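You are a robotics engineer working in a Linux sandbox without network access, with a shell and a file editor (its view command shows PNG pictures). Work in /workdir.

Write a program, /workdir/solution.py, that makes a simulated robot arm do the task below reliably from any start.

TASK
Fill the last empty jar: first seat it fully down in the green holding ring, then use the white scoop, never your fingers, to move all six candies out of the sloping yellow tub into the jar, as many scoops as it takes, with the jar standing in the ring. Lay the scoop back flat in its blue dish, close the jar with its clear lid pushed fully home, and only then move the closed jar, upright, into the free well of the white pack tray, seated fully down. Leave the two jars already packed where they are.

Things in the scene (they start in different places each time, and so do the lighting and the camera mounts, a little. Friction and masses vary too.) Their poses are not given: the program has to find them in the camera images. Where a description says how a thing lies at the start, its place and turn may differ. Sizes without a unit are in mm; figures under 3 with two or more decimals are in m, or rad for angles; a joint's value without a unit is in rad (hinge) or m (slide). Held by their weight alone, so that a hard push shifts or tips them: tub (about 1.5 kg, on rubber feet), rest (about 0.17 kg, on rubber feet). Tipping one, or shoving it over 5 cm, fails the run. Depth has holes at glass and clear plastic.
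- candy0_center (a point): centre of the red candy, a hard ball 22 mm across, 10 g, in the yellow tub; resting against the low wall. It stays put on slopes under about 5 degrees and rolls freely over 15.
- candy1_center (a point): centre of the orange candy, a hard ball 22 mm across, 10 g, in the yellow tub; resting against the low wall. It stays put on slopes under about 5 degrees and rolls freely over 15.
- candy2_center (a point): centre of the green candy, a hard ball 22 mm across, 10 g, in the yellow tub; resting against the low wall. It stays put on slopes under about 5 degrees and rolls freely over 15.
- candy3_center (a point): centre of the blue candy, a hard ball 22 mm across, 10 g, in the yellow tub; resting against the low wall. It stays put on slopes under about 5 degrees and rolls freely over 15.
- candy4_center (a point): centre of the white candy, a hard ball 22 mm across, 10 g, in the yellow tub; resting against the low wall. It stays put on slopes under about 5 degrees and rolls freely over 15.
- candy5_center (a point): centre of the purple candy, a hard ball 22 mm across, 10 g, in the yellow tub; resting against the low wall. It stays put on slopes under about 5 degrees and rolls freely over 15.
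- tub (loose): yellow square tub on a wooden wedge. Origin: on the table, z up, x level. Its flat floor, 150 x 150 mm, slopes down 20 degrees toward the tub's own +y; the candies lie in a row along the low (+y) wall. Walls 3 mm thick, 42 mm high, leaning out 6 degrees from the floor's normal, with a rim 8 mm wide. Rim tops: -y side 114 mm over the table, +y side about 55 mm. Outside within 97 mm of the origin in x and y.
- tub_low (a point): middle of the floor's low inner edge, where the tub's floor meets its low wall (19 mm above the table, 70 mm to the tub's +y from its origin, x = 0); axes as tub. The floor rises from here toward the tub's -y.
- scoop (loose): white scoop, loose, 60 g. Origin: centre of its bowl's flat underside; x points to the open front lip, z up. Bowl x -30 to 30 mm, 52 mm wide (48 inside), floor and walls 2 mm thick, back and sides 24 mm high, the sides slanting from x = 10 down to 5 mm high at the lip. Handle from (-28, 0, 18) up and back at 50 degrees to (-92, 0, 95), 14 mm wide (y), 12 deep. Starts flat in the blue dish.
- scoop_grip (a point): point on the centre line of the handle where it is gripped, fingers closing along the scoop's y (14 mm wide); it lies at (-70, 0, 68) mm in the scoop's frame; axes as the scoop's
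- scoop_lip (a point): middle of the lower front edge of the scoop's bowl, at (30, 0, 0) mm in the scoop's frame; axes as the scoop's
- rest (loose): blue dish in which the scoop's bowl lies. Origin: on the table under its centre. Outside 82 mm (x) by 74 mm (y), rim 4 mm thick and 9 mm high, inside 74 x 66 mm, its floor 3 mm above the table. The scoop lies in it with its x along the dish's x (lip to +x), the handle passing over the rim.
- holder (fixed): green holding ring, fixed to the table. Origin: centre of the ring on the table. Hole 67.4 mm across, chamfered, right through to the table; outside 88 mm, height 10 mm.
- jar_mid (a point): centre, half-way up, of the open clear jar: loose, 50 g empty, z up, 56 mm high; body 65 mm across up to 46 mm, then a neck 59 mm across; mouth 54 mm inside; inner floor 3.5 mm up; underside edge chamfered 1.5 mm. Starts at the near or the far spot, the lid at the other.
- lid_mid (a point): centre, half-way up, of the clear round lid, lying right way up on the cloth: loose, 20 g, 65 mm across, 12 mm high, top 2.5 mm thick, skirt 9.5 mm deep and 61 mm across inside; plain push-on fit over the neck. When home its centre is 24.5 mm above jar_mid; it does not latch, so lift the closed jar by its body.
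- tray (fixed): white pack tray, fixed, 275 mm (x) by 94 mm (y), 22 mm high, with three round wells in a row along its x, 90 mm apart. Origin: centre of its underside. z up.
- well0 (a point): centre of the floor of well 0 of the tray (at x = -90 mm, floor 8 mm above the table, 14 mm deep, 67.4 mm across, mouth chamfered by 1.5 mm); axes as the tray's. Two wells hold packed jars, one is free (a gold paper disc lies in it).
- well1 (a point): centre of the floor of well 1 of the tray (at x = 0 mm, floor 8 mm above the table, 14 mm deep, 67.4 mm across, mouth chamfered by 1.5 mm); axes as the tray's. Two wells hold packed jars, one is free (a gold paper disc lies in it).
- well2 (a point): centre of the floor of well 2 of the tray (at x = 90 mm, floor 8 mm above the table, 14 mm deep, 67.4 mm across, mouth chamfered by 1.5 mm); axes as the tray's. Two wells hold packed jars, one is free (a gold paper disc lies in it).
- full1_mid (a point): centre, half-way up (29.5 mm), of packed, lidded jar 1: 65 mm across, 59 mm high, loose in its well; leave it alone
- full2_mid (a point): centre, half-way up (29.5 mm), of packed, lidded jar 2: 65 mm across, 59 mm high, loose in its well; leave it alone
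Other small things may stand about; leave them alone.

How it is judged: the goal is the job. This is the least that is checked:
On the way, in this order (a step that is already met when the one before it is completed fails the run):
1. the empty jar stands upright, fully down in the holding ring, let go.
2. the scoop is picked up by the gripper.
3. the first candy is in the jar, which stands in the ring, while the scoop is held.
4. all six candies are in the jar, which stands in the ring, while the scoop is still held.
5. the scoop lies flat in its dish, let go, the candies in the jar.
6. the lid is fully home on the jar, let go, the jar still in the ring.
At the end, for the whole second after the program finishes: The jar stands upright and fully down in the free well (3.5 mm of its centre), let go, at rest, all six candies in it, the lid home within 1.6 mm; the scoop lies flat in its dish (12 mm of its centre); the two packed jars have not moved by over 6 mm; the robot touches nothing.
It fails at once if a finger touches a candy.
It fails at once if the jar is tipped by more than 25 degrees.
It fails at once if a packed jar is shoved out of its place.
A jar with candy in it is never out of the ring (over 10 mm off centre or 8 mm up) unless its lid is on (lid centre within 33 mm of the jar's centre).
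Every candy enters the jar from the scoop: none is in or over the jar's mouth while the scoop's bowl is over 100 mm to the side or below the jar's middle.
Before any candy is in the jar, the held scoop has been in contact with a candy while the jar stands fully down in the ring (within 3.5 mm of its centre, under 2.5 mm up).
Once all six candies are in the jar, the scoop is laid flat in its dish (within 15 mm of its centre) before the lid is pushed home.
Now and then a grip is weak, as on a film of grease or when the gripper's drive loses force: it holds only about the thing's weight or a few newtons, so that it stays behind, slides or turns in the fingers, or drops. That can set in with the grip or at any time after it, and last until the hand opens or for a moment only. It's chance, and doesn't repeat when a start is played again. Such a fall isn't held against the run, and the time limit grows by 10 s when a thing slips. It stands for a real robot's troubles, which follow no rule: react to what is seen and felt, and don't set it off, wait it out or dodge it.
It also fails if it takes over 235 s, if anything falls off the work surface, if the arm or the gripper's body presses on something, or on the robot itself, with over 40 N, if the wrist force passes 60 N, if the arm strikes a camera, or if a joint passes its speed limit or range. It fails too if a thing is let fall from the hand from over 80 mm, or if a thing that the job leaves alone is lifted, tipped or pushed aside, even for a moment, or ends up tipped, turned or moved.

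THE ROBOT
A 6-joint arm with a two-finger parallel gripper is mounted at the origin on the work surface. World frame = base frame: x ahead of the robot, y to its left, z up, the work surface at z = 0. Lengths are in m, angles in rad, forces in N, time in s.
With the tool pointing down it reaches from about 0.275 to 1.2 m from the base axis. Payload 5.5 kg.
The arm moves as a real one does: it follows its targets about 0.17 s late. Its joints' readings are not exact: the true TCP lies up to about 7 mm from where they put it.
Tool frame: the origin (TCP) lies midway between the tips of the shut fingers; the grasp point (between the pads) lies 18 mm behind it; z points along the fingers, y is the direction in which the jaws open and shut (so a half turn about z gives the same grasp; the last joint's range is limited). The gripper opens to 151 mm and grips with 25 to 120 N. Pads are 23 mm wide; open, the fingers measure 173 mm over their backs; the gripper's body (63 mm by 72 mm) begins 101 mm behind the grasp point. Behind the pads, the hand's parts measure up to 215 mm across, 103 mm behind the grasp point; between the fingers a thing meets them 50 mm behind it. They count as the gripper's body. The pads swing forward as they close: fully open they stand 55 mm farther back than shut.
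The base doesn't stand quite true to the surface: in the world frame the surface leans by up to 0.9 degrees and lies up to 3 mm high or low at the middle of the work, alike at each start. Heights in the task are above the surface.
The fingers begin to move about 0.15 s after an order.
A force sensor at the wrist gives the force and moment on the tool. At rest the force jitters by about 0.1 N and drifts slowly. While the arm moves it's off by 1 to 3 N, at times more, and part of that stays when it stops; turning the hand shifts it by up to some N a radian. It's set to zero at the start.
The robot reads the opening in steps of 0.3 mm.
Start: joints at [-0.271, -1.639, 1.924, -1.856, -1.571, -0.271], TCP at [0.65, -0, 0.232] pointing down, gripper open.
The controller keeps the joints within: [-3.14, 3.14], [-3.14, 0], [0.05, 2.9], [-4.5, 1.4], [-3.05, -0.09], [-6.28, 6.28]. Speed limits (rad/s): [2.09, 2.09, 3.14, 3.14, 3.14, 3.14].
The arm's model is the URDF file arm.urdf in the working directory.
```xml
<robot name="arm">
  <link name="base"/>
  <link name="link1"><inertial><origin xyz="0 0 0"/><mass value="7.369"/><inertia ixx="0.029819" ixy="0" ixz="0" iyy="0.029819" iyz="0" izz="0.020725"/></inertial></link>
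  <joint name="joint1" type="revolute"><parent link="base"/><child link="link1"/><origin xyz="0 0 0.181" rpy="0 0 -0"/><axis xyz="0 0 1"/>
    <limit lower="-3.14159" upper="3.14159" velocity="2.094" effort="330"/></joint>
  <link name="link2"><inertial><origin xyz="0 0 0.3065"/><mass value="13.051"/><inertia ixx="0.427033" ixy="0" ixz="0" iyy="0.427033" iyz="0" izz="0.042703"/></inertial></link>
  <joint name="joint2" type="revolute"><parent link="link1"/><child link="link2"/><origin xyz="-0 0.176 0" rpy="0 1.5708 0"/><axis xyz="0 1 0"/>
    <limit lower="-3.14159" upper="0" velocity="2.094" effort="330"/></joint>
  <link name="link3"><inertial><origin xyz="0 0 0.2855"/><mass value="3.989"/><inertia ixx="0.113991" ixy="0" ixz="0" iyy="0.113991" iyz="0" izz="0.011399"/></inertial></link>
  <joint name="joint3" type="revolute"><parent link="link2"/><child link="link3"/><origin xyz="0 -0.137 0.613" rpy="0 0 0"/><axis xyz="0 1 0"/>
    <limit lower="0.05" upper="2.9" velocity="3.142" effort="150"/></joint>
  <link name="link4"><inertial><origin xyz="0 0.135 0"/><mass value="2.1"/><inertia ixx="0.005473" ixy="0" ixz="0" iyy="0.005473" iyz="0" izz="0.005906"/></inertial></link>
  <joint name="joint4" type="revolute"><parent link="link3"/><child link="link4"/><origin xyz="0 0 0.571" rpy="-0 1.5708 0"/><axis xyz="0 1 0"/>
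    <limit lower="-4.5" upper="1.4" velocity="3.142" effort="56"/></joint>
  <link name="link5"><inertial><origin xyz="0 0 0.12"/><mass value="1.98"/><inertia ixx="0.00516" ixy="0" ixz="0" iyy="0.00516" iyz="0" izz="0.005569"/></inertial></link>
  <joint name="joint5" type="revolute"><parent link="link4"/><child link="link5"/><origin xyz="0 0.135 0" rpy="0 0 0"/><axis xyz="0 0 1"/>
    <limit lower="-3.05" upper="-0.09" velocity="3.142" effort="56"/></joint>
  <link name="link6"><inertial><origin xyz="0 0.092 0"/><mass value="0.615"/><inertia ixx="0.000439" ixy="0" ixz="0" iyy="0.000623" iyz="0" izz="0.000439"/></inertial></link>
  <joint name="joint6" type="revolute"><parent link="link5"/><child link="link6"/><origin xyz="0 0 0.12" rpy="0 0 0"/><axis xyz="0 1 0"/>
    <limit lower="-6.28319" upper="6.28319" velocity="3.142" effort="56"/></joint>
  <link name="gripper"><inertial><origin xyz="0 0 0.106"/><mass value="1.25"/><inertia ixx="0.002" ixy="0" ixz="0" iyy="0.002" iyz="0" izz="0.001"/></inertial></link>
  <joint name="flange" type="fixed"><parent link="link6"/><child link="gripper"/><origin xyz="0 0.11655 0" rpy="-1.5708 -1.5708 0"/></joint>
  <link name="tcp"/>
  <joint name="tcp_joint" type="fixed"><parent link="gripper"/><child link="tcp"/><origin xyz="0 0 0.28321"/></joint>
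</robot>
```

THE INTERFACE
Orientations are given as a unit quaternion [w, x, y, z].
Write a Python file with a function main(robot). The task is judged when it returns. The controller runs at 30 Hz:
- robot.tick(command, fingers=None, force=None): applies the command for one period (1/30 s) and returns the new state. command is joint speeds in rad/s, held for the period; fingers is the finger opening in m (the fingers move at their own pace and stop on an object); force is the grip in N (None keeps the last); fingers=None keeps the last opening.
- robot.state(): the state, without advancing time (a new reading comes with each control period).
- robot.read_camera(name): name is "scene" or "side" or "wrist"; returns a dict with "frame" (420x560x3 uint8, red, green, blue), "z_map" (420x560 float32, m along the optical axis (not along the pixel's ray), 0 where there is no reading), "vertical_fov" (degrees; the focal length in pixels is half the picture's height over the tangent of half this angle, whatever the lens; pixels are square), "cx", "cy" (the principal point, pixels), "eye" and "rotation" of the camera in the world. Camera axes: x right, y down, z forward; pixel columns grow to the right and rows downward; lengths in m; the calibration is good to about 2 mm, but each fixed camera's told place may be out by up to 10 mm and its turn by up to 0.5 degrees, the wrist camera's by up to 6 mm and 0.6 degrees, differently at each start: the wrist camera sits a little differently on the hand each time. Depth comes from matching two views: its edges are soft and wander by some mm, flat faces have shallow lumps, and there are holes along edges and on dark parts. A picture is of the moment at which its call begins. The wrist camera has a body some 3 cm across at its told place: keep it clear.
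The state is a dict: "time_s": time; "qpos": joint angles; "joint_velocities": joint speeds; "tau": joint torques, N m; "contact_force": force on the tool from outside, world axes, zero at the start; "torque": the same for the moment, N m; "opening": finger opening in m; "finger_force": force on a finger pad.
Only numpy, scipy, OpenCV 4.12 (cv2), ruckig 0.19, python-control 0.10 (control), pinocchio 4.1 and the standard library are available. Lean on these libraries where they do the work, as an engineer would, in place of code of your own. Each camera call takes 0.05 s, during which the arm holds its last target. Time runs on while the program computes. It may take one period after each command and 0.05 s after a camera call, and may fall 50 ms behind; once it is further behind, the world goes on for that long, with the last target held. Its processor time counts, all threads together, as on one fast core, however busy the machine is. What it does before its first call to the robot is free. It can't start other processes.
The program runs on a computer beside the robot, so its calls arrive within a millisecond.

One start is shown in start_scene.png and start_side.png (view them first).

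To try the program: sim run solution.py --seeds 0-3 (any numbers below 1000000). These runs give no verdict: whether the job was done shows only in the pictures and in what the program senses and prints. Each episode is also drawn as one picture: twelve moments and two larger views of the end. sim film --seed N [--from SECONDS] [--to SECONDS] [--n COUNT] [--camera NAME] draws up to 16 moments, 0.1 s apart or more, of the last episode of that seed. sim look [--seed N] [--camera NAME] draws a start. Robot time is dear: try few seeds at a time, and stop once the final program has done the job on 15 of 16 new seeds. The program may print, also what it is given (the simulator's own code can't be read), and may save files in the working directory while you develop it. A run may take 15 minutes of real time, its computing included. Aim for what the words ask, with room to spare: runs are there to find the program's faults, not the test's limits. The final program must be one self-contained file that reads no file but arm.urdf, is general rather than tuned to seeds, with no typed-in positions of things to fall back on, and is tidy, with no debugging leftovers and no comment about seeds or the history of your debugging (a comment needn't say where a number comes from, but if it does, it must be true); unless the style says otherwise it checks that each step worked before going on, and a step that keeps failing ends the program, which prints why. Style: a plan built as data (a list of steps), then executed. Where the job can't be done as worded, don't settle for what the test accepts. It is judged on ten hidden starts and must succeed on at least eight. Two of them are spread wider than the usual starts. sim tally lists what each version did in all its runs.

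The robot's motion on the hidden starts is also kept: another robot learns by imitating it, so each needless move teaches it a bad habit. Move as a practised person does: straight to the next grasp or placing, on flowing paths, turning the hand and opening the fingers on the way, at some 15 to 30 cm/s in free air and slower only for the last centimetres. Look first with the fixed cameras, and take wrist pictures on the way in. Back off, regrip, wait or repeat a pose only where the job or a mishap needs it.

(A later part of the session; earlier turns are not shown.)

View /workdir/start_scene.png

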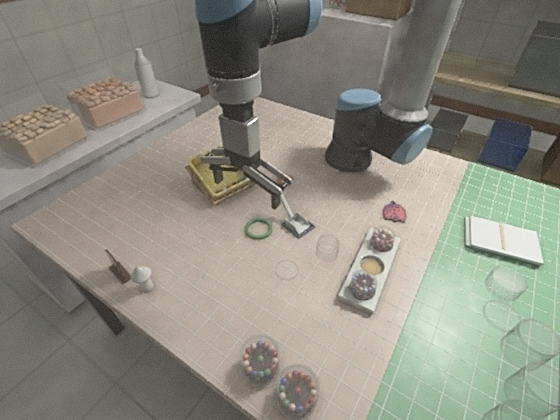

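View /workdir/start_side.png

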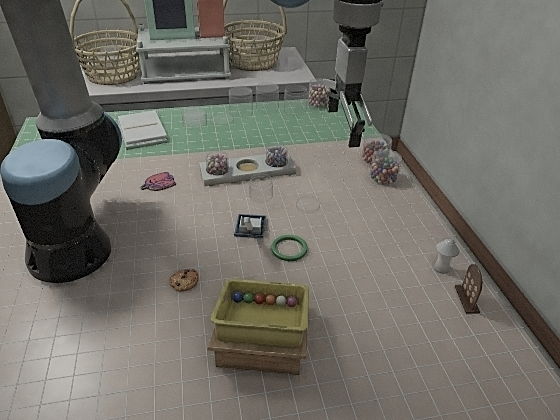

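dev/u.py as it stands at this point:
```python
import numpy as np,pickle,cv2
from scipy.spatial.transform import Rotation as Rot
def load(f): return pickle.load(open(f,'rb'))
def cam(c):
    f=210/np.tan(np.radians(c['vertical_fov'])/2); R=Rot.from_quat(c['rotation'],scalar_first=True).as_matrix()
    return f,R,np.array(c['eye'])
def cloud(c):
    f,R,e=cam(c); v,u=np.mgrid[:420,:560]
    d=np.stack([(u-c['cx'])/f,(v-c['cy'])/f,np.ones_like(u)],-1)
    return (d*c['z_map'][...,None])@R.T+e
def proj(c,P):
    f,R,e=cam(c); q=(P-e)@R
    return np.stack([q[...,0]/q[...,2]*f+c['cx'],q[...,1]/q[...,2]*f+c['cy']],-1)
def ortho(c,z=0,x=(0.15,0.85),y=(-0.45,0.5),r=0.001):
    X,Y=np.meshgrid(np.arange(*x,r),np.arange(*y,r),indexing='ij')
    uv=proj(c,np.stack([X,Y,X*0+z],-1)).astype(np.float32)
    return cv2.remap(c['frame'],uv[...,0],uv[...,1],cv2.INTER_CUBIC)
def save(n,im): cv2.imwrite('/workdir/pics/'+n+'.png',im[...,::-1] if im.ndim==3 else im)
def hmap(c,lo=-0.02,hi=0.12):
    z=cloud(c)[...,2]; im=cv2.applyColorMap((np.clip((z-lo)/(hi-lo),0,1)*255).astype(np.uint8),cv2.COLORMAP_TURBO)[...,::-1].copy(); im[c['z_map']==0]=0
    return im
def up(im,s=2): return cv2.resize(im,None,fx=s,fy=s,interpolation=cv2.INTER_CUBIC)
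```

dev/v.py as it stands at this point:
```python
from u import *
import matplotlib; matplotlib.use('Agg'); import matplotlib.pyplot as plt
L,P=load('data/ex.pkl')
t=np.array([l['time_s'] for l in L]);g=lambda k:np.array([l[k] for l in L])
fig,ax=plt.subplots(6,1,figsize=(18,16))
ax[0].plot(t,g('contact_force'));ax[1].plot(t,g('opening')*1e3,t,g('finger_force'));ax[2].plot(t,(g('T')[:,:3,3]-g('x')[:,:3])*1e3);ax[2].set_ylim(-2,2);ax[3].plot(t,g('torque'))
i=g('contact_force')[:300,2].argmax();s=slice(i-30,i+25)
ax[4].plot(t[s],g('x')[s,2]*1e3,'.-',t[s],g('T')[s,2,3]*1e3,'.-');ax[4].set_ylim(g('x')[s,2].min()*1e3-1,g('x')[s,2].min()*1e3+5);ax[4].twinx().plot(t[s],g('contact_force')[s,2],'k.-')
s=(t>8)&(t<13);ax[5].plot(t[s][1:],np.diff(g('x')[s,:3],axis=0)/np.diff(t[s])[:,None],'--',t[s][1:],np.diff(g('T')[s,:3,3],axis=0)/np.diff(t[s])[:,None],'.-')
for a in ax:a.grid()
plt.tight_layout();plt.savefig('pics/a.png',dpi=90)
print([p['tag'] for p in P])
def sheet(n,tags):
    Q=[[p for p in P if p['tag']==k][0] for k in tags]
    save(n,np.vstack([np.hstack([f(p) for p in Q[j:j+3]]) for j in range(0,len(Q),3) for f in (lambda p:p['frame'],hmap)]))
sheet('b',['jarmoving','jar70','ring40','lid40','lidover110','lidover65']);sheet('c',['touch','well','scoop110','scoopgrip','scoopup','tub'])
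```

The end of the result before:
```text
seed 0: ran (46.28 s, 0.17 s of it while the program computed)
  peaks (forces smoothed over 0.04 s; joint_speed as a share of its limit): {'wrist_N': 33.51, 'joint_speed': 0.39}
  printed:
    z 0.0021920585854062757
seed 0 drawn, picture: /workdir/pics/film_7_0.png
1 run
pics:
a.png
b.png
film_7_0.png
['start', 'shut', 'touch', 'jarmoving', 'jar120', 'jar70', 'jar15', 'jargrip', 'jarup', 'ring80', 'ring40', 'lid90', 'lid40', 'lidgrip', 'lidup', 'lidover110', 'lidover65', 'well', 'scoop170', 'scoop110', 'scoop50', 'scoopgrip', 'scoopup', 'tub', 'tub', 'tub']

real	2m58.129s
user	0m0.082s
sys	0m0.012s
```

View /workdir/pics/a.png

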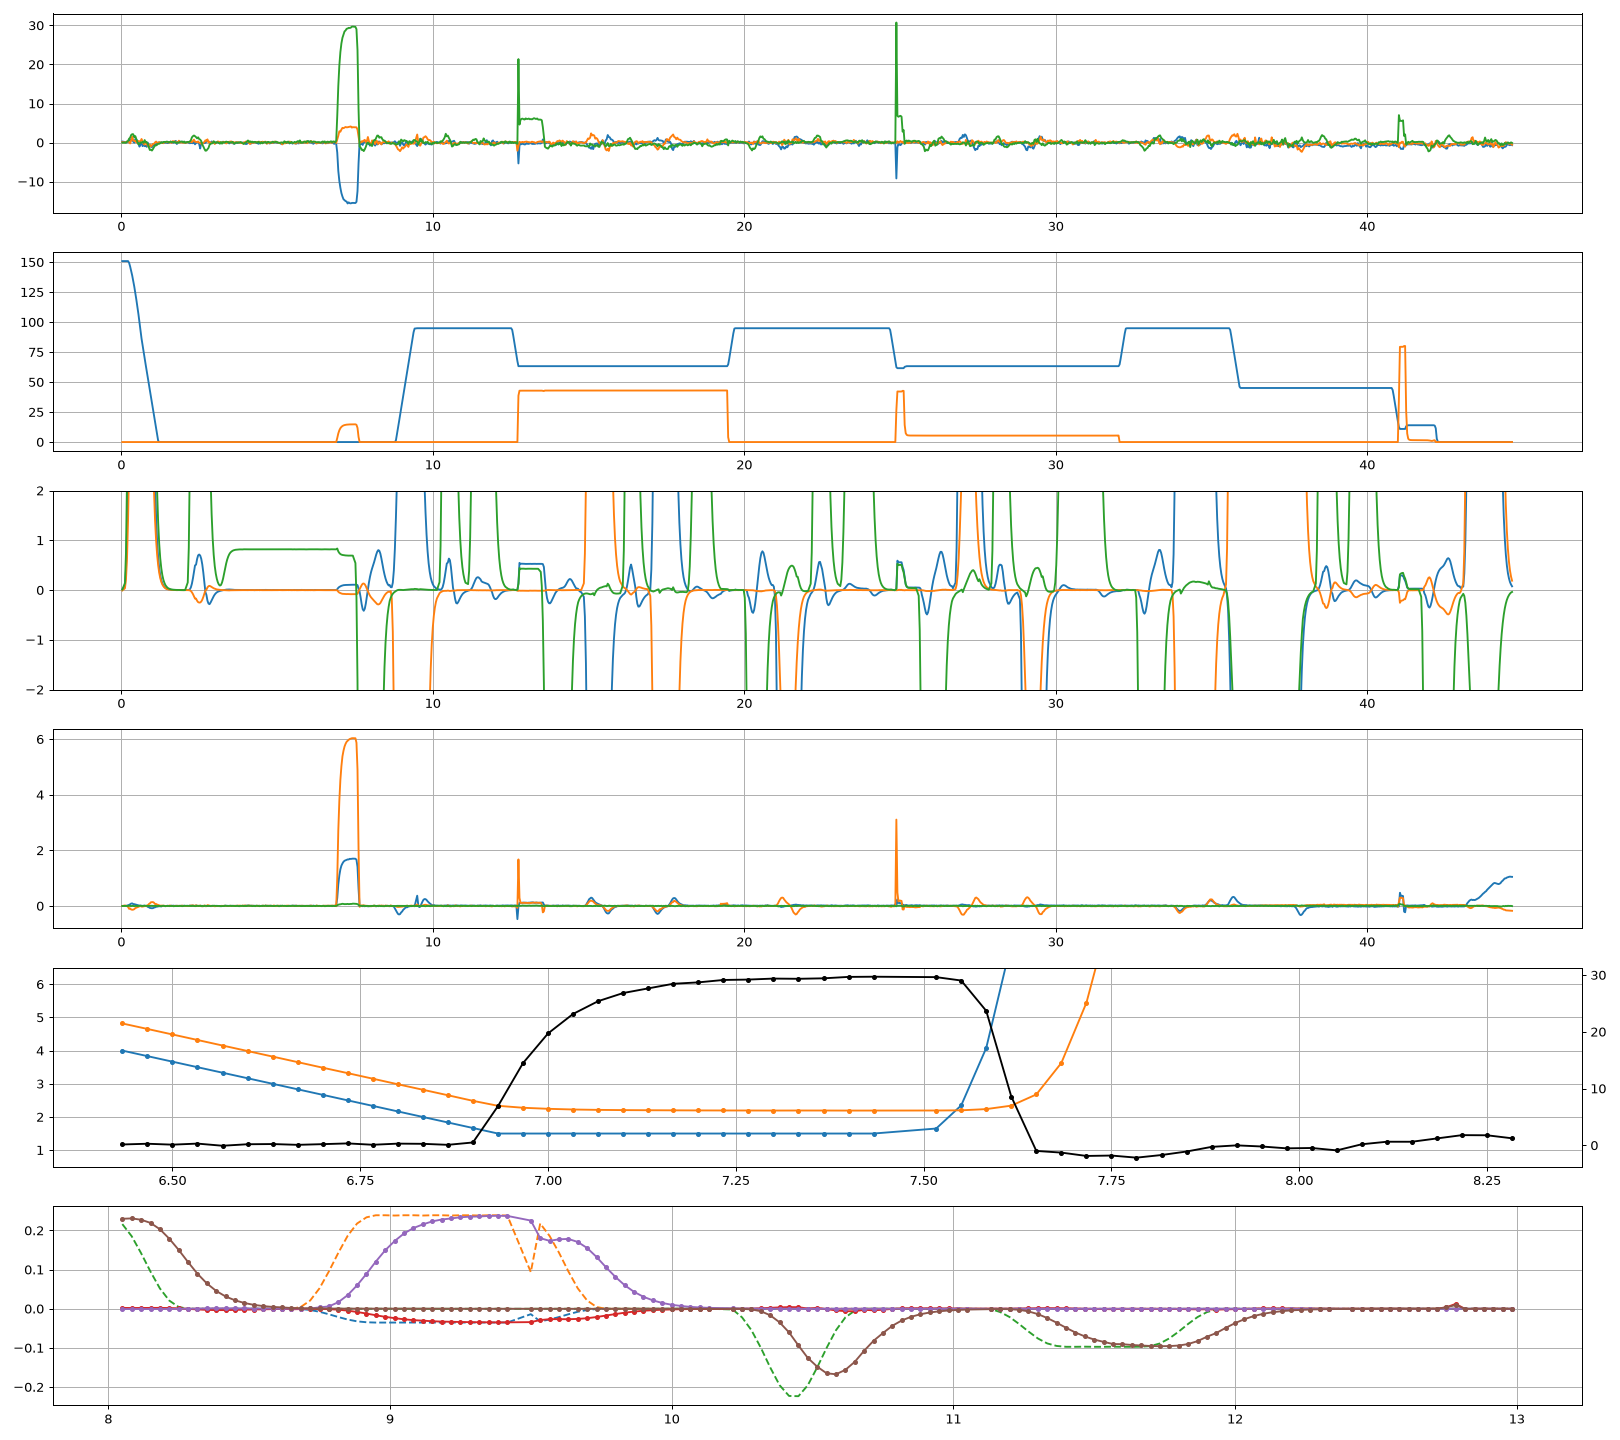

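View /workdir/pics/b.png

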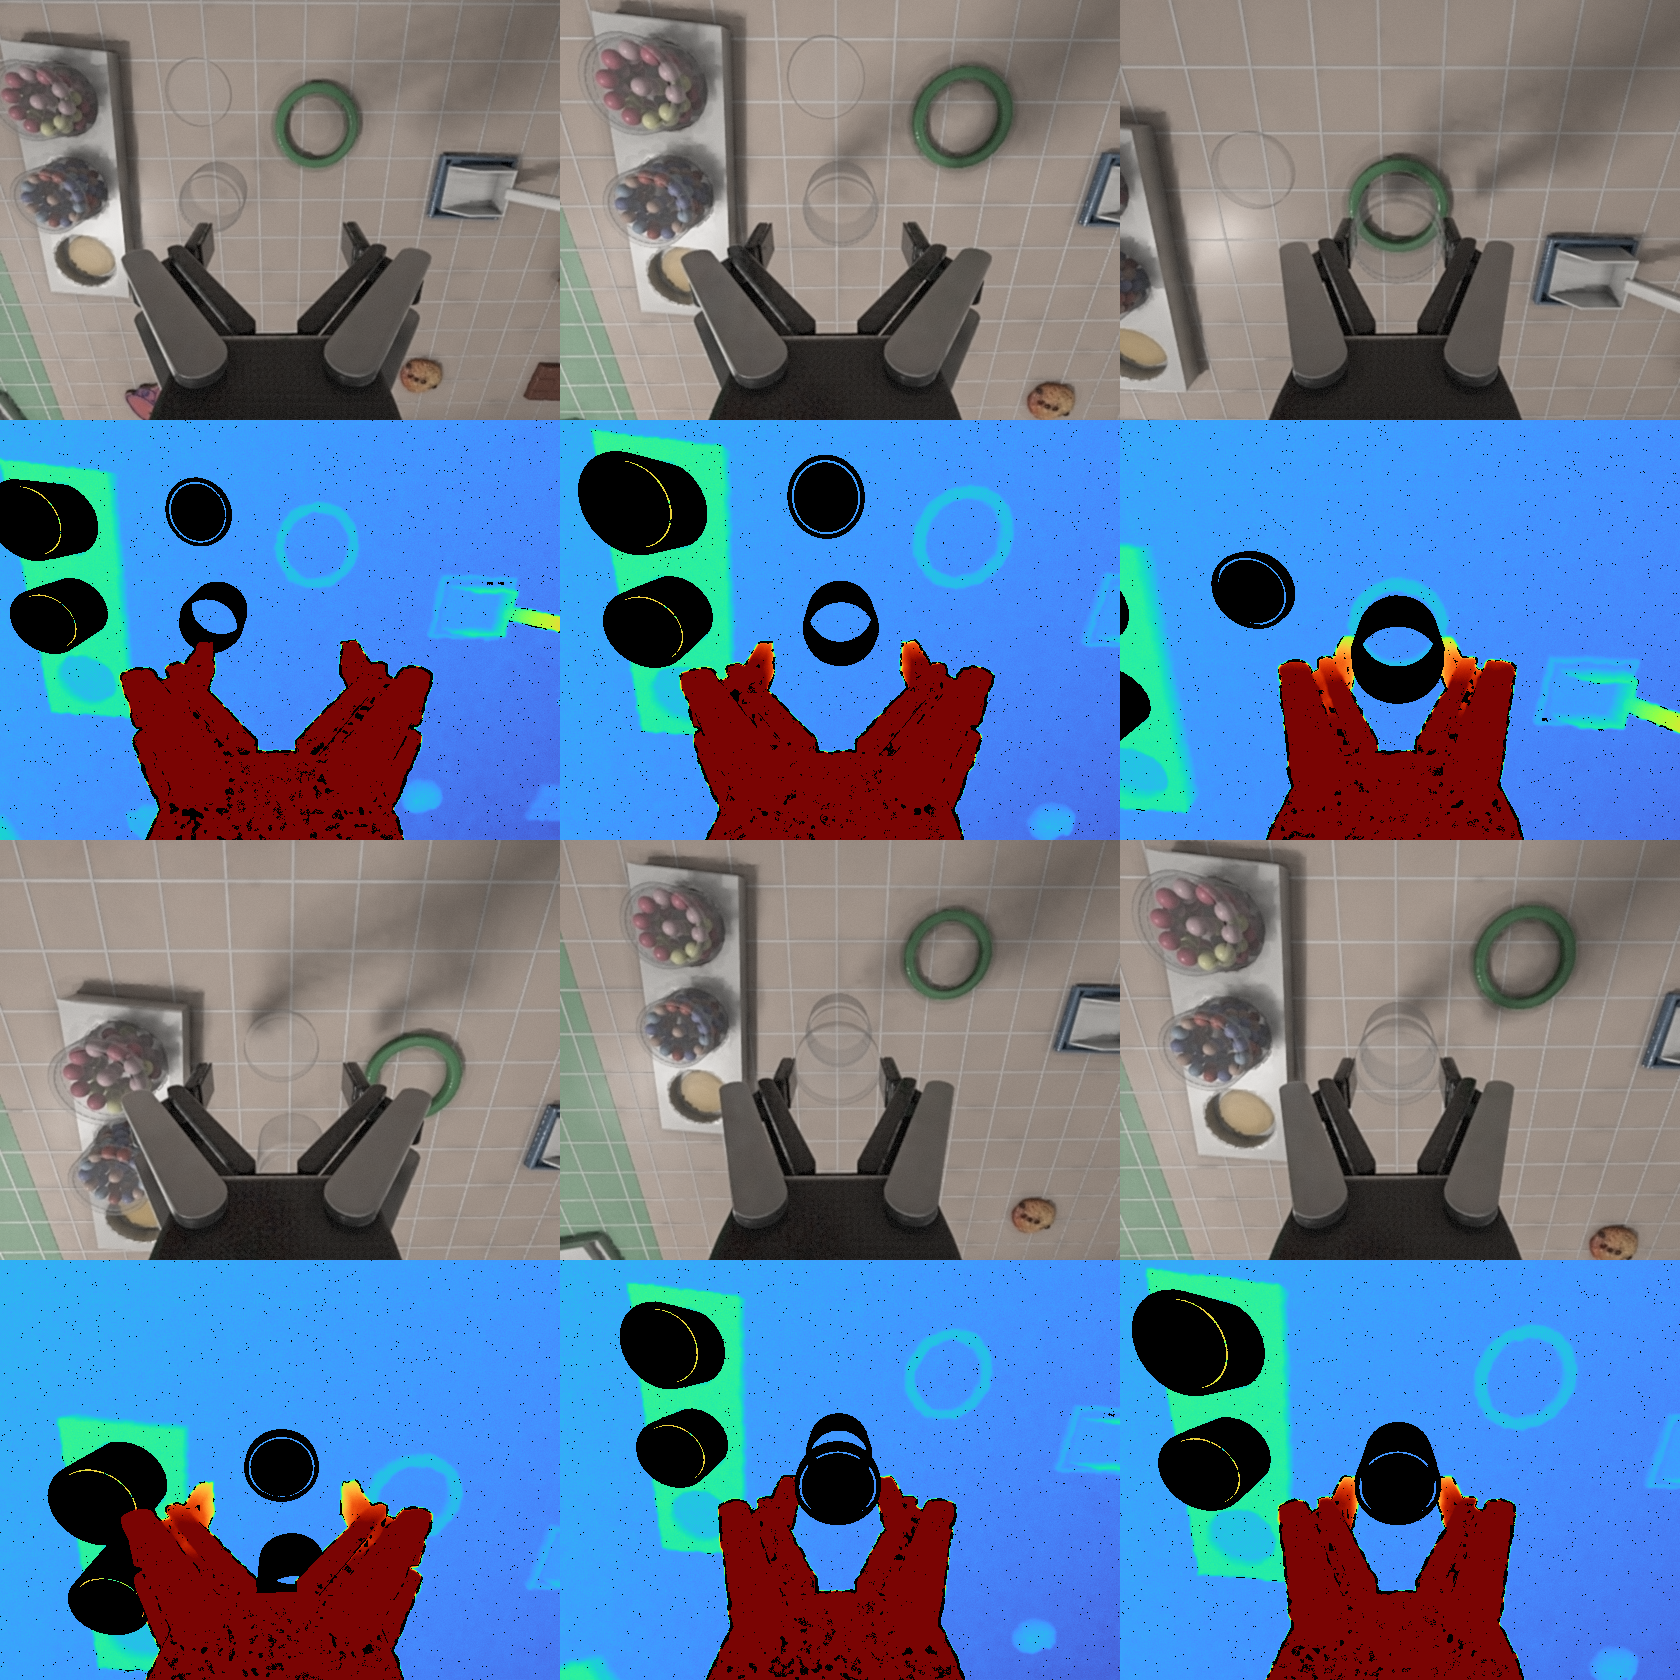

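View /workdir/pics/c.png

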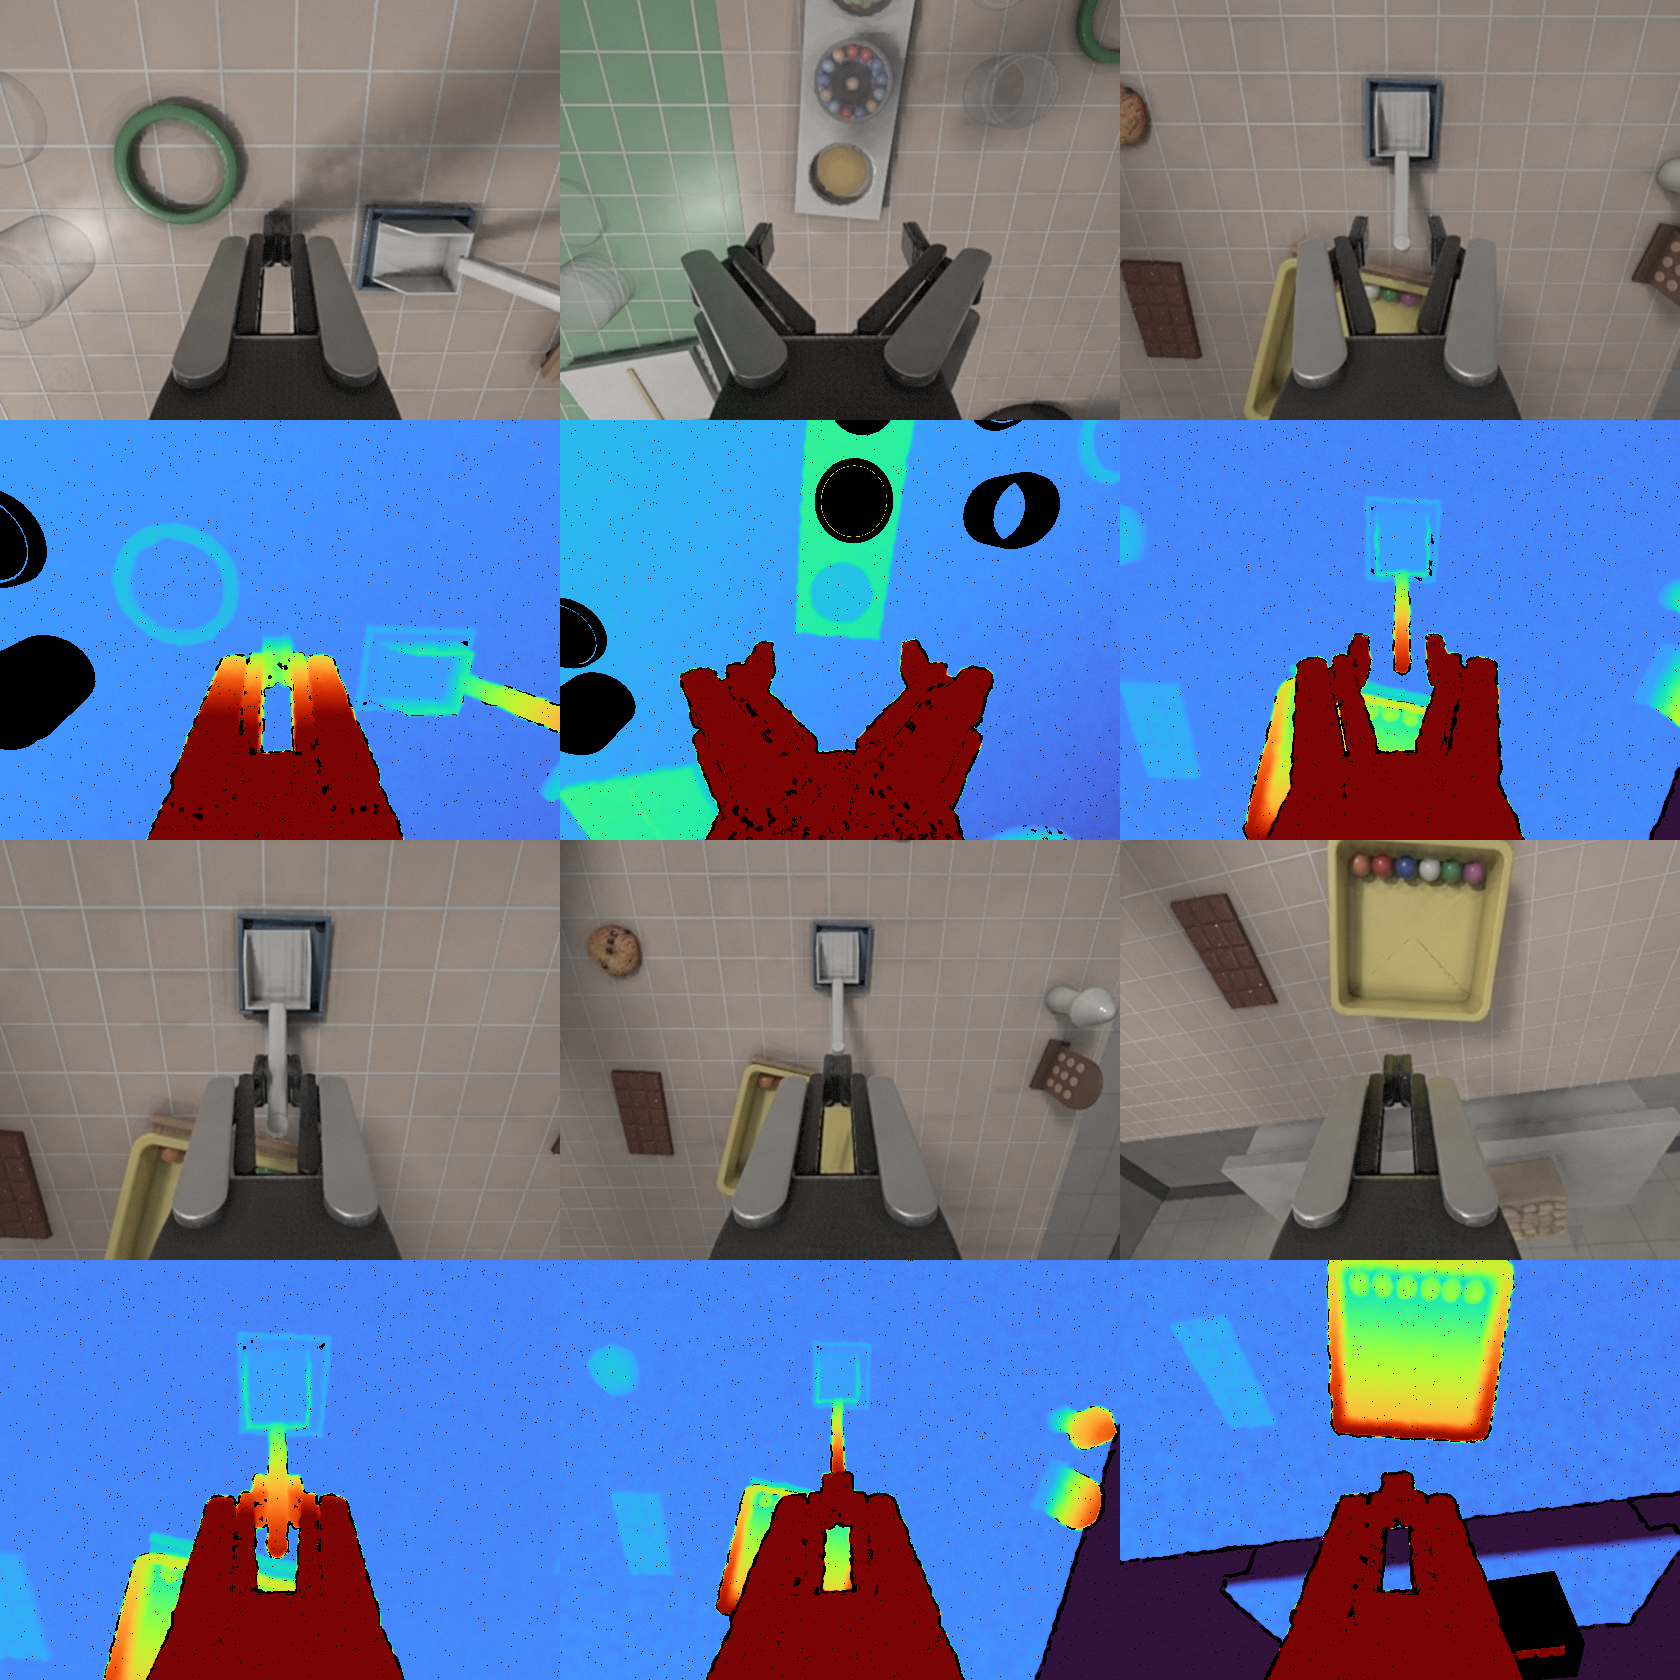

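```bash
cd /workdir; cat > dev/v.py <<'E'
from u import *
import matplotlib; matplotlib.use('Agg'); import matplotlib.pyplot as plt
np.set_printoptions(precision=3,suppress=True,linewidth=150)
L,P=load('data/ex.pkl')
t=np.array([l['time_s'] for l in L]);g=lambda k:np.array([l[k] for l in L])
q,qc=g('qpos'),g('qc')
ok=np.array([i for i in range(25,len(t)) if abs(t[i]-t[i-20]-20/30)<0.005 and abs(g('contact_force')[i-20:i+1]).max()<3])
for j in range(6):
  if j==4: continue
  dq=np.diff(qc[:,j],prepend=qc[0,j])
  A=np.stack([dq[ok-k] for k in range(20)],1);w=np.linalg.lstsq(A,qc[ok,j]-q[ok,j],rcond=1e-3)[0];print(j,1-w[:14])
for i in range(len(t)):
  if 12.6<t[i]<12.9 or 24.75<t[i]<25.3 or 40.9<t[i]<41.4: print(round(t[i],2),L[i]['opening'],round(L[i]['finger_force'],1),L[i]['contact_force'])
# told camera pose relative to FK
for p in P[:5]+P[-4:-2]:
  f,R,e=cam(p);print(p['tag'],(e-p['T'][:3,3])@p['T'][:3,:3]*1e3)
D=[load(f'data/s{i}.pkl') for i in range(6)]
# rectified views of the hand
c=D[0]['wrist'];fig,ax=plt.subplots(3,2,figsize=(20,18));ax=ax.ravel()
for a,x in zip(ax,[18.7,11.2,-18.5]):
  Z,Y=np.meshgrid(np.arange(40,180,.2),np.arange(-115,115,.2),indexing='ij');uv=proj(c,np.stack([Y*0+x,Y,Z],-1)/1e3+[.65,0,.232]).astype(np.float32)
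  a.imshow((cv2.remap(c['frame'],uv[...,0],uv[...,1],cv2.INTER_CUBIC)/255)**.6,extent=[-115,115,40,180],origin='lower');a.set_xticks(range(-110,111,10));a.set_yticks(range(40,181,10));a.grid(alpha=.3)
T={p['tag']:p for p in P[::-1]}
ax[3].imshow(T['scoopgrip']['frame'][60:310,200:360]);ax[4].imshow(T['tub']['frame'][:190,190:410]);ax[5].imshow(T['well']['frame'][120:230,220:350])
plt.tight_layout();plt.savefig('pics/a.png',dpi=90)
E
python3 dev/v.py
```

View /workdir/pics/a.png

```text
0 [0.024 0.026 0.19  0.402 0.566 0.663 0.738 0.826 0.907 0.941 0.935 0.937 0.971 1.007]
1 [0.031 0.003 0.199 0.417 0.548 0.645 0.759 0.846 0.883 0.922 0.963 0.961 0.944 0.983]
2 [0.019 0.019 0.188 0.396 0.555 0.667 0.761 0.836 0.893 0.936 0.953 0.948 0.956 0.995]
3 [0.02  0.033 0.221 0.427 0.555 0.645 0.753 0.848 0.886 0.901 0.933 0.963 0.97  0.98 ]
5 [-0.007  0.078  0.216  0.383  0.547  0.68   0.771  0.83   0.872  0.909  0.942  0.966  0.976  0.977]
12.62 0.08343999999999999 0.0 [ 0.14   0.087 -0.039]
12.65 0.07812 0.0 [0.092 0.141 0.033]
12.68 0.07279999999999999 0.0 [ 0.078  0.194 -0.197]
12.72 0.06748 0.0 [ 0.146 -2.084 -0.278]
12.75 0.06327999999999999 38.7 [-5.334 -0.955 21.37 ]
12.78 0.06327999999999999 42.8 [-0.755  0.194  4.605]
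12.82 0.06327999999999999 42.9 [-0.298  0.068  5.803]
12.85 0.06327999999999999 42.9 [-0.418  0.085  6.067]
12.88 0.06327999999999999 42.9 [-0.249  0.178  6.139]
24.78 0.07812 0.0 [-0.195  0.049 -0.081]
24.82 0.07279999999999999 0.0 [-0.158  0.024 -0.011]
24.85 0.06748 0.0 [-0.137  0.225  0.04 ]
24.88 0.062439999999999996 26.7 [-9.175 -0.106 30.727]
24.92 0.061599999999999995 42.2 [-1.214  0.329  6.823]
24.95 0.061599999999999995 42.1 [-0.264 -0.055  6.611]
24.98 0.061599999999999995 42.1 [-0.528  0.149  6.765]
25.02 0.061599999999999995 42.1 [-0.651  0.411  6.848]
25.05 0.061599999999999995 42.1 [-0.329  0.044  6.632]
25.08 0.061599999999999995 42.7 [0.097 0.24  2.802]
25.12 0.061599999999999995 42.7 [ 0.1   -0.215  3.203]
25.15 0.06272 14.3 [-0.15  -0.079 -0.318]
25.18 0.063 7.4 [-0.081 -0.018  0.293]
25.22 0.06327999999999999 6.0 [ 0.105 -0.039  0.534]
25.25 0.06327999999999999 5.6 [ 0.156 -0.086  0.309]
25.28 0.06327999999999999 5.5 [ 0.008 -0.141  0.523]
40.92 0.027999999999999997 0.0 [-0.566 -0.186  0.269]
40.95 0.02268 0.0 [-0.943 -0.337  0.004]
40.98 0.017359999999999997 0.0 [-0.451 -0.257 -0.052]
41.02 0.012599999999999998 35.3 [-0.982 -1.189  7.042]
41.05 0.01092 79.4 [-1.195 -0.032  5.558]
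41.08 0.01092 79.4 [-1.635 -0.075  5.561]
41.12 0.01092 79.4 [-1.584  0.226  5.522]
41.15 0.01092 79.4 [-1.665  0.167  5.694]
41.18 0.01092 80.1 [-0.559 -0.862  1.702]
41.22 0.01092 80.1 [-0.779 -1.062  2.094]
41.25 0.013159999999999998 25.9 [-0.684 -0.134 -0.493]
41.28 0.01372 7.1 [-0.453 -0.248 -0.205]
41.32 0.013999999999999999 2.7 [-0.448 -0.168  0.219]
41.35 0.013999999999999999 1.9 [-0.453 -0.409 -0.065]
41.38 0.013999999999999999 1.7 [-0.435 -0.318  0.119]
start [ 96.396  -4.284 223.558]
shut [ 96.397  -4.285 223.558]
touch [ 96.396  -4.284 223.559]
jarmoving [ 96.396  -4.284 223.558]
jar120 [ 96.396  -4.284 223.559]
scoopup [ 96.396  -4.284 223.557]
tub [ 96.395  -4.285 223.559]
```

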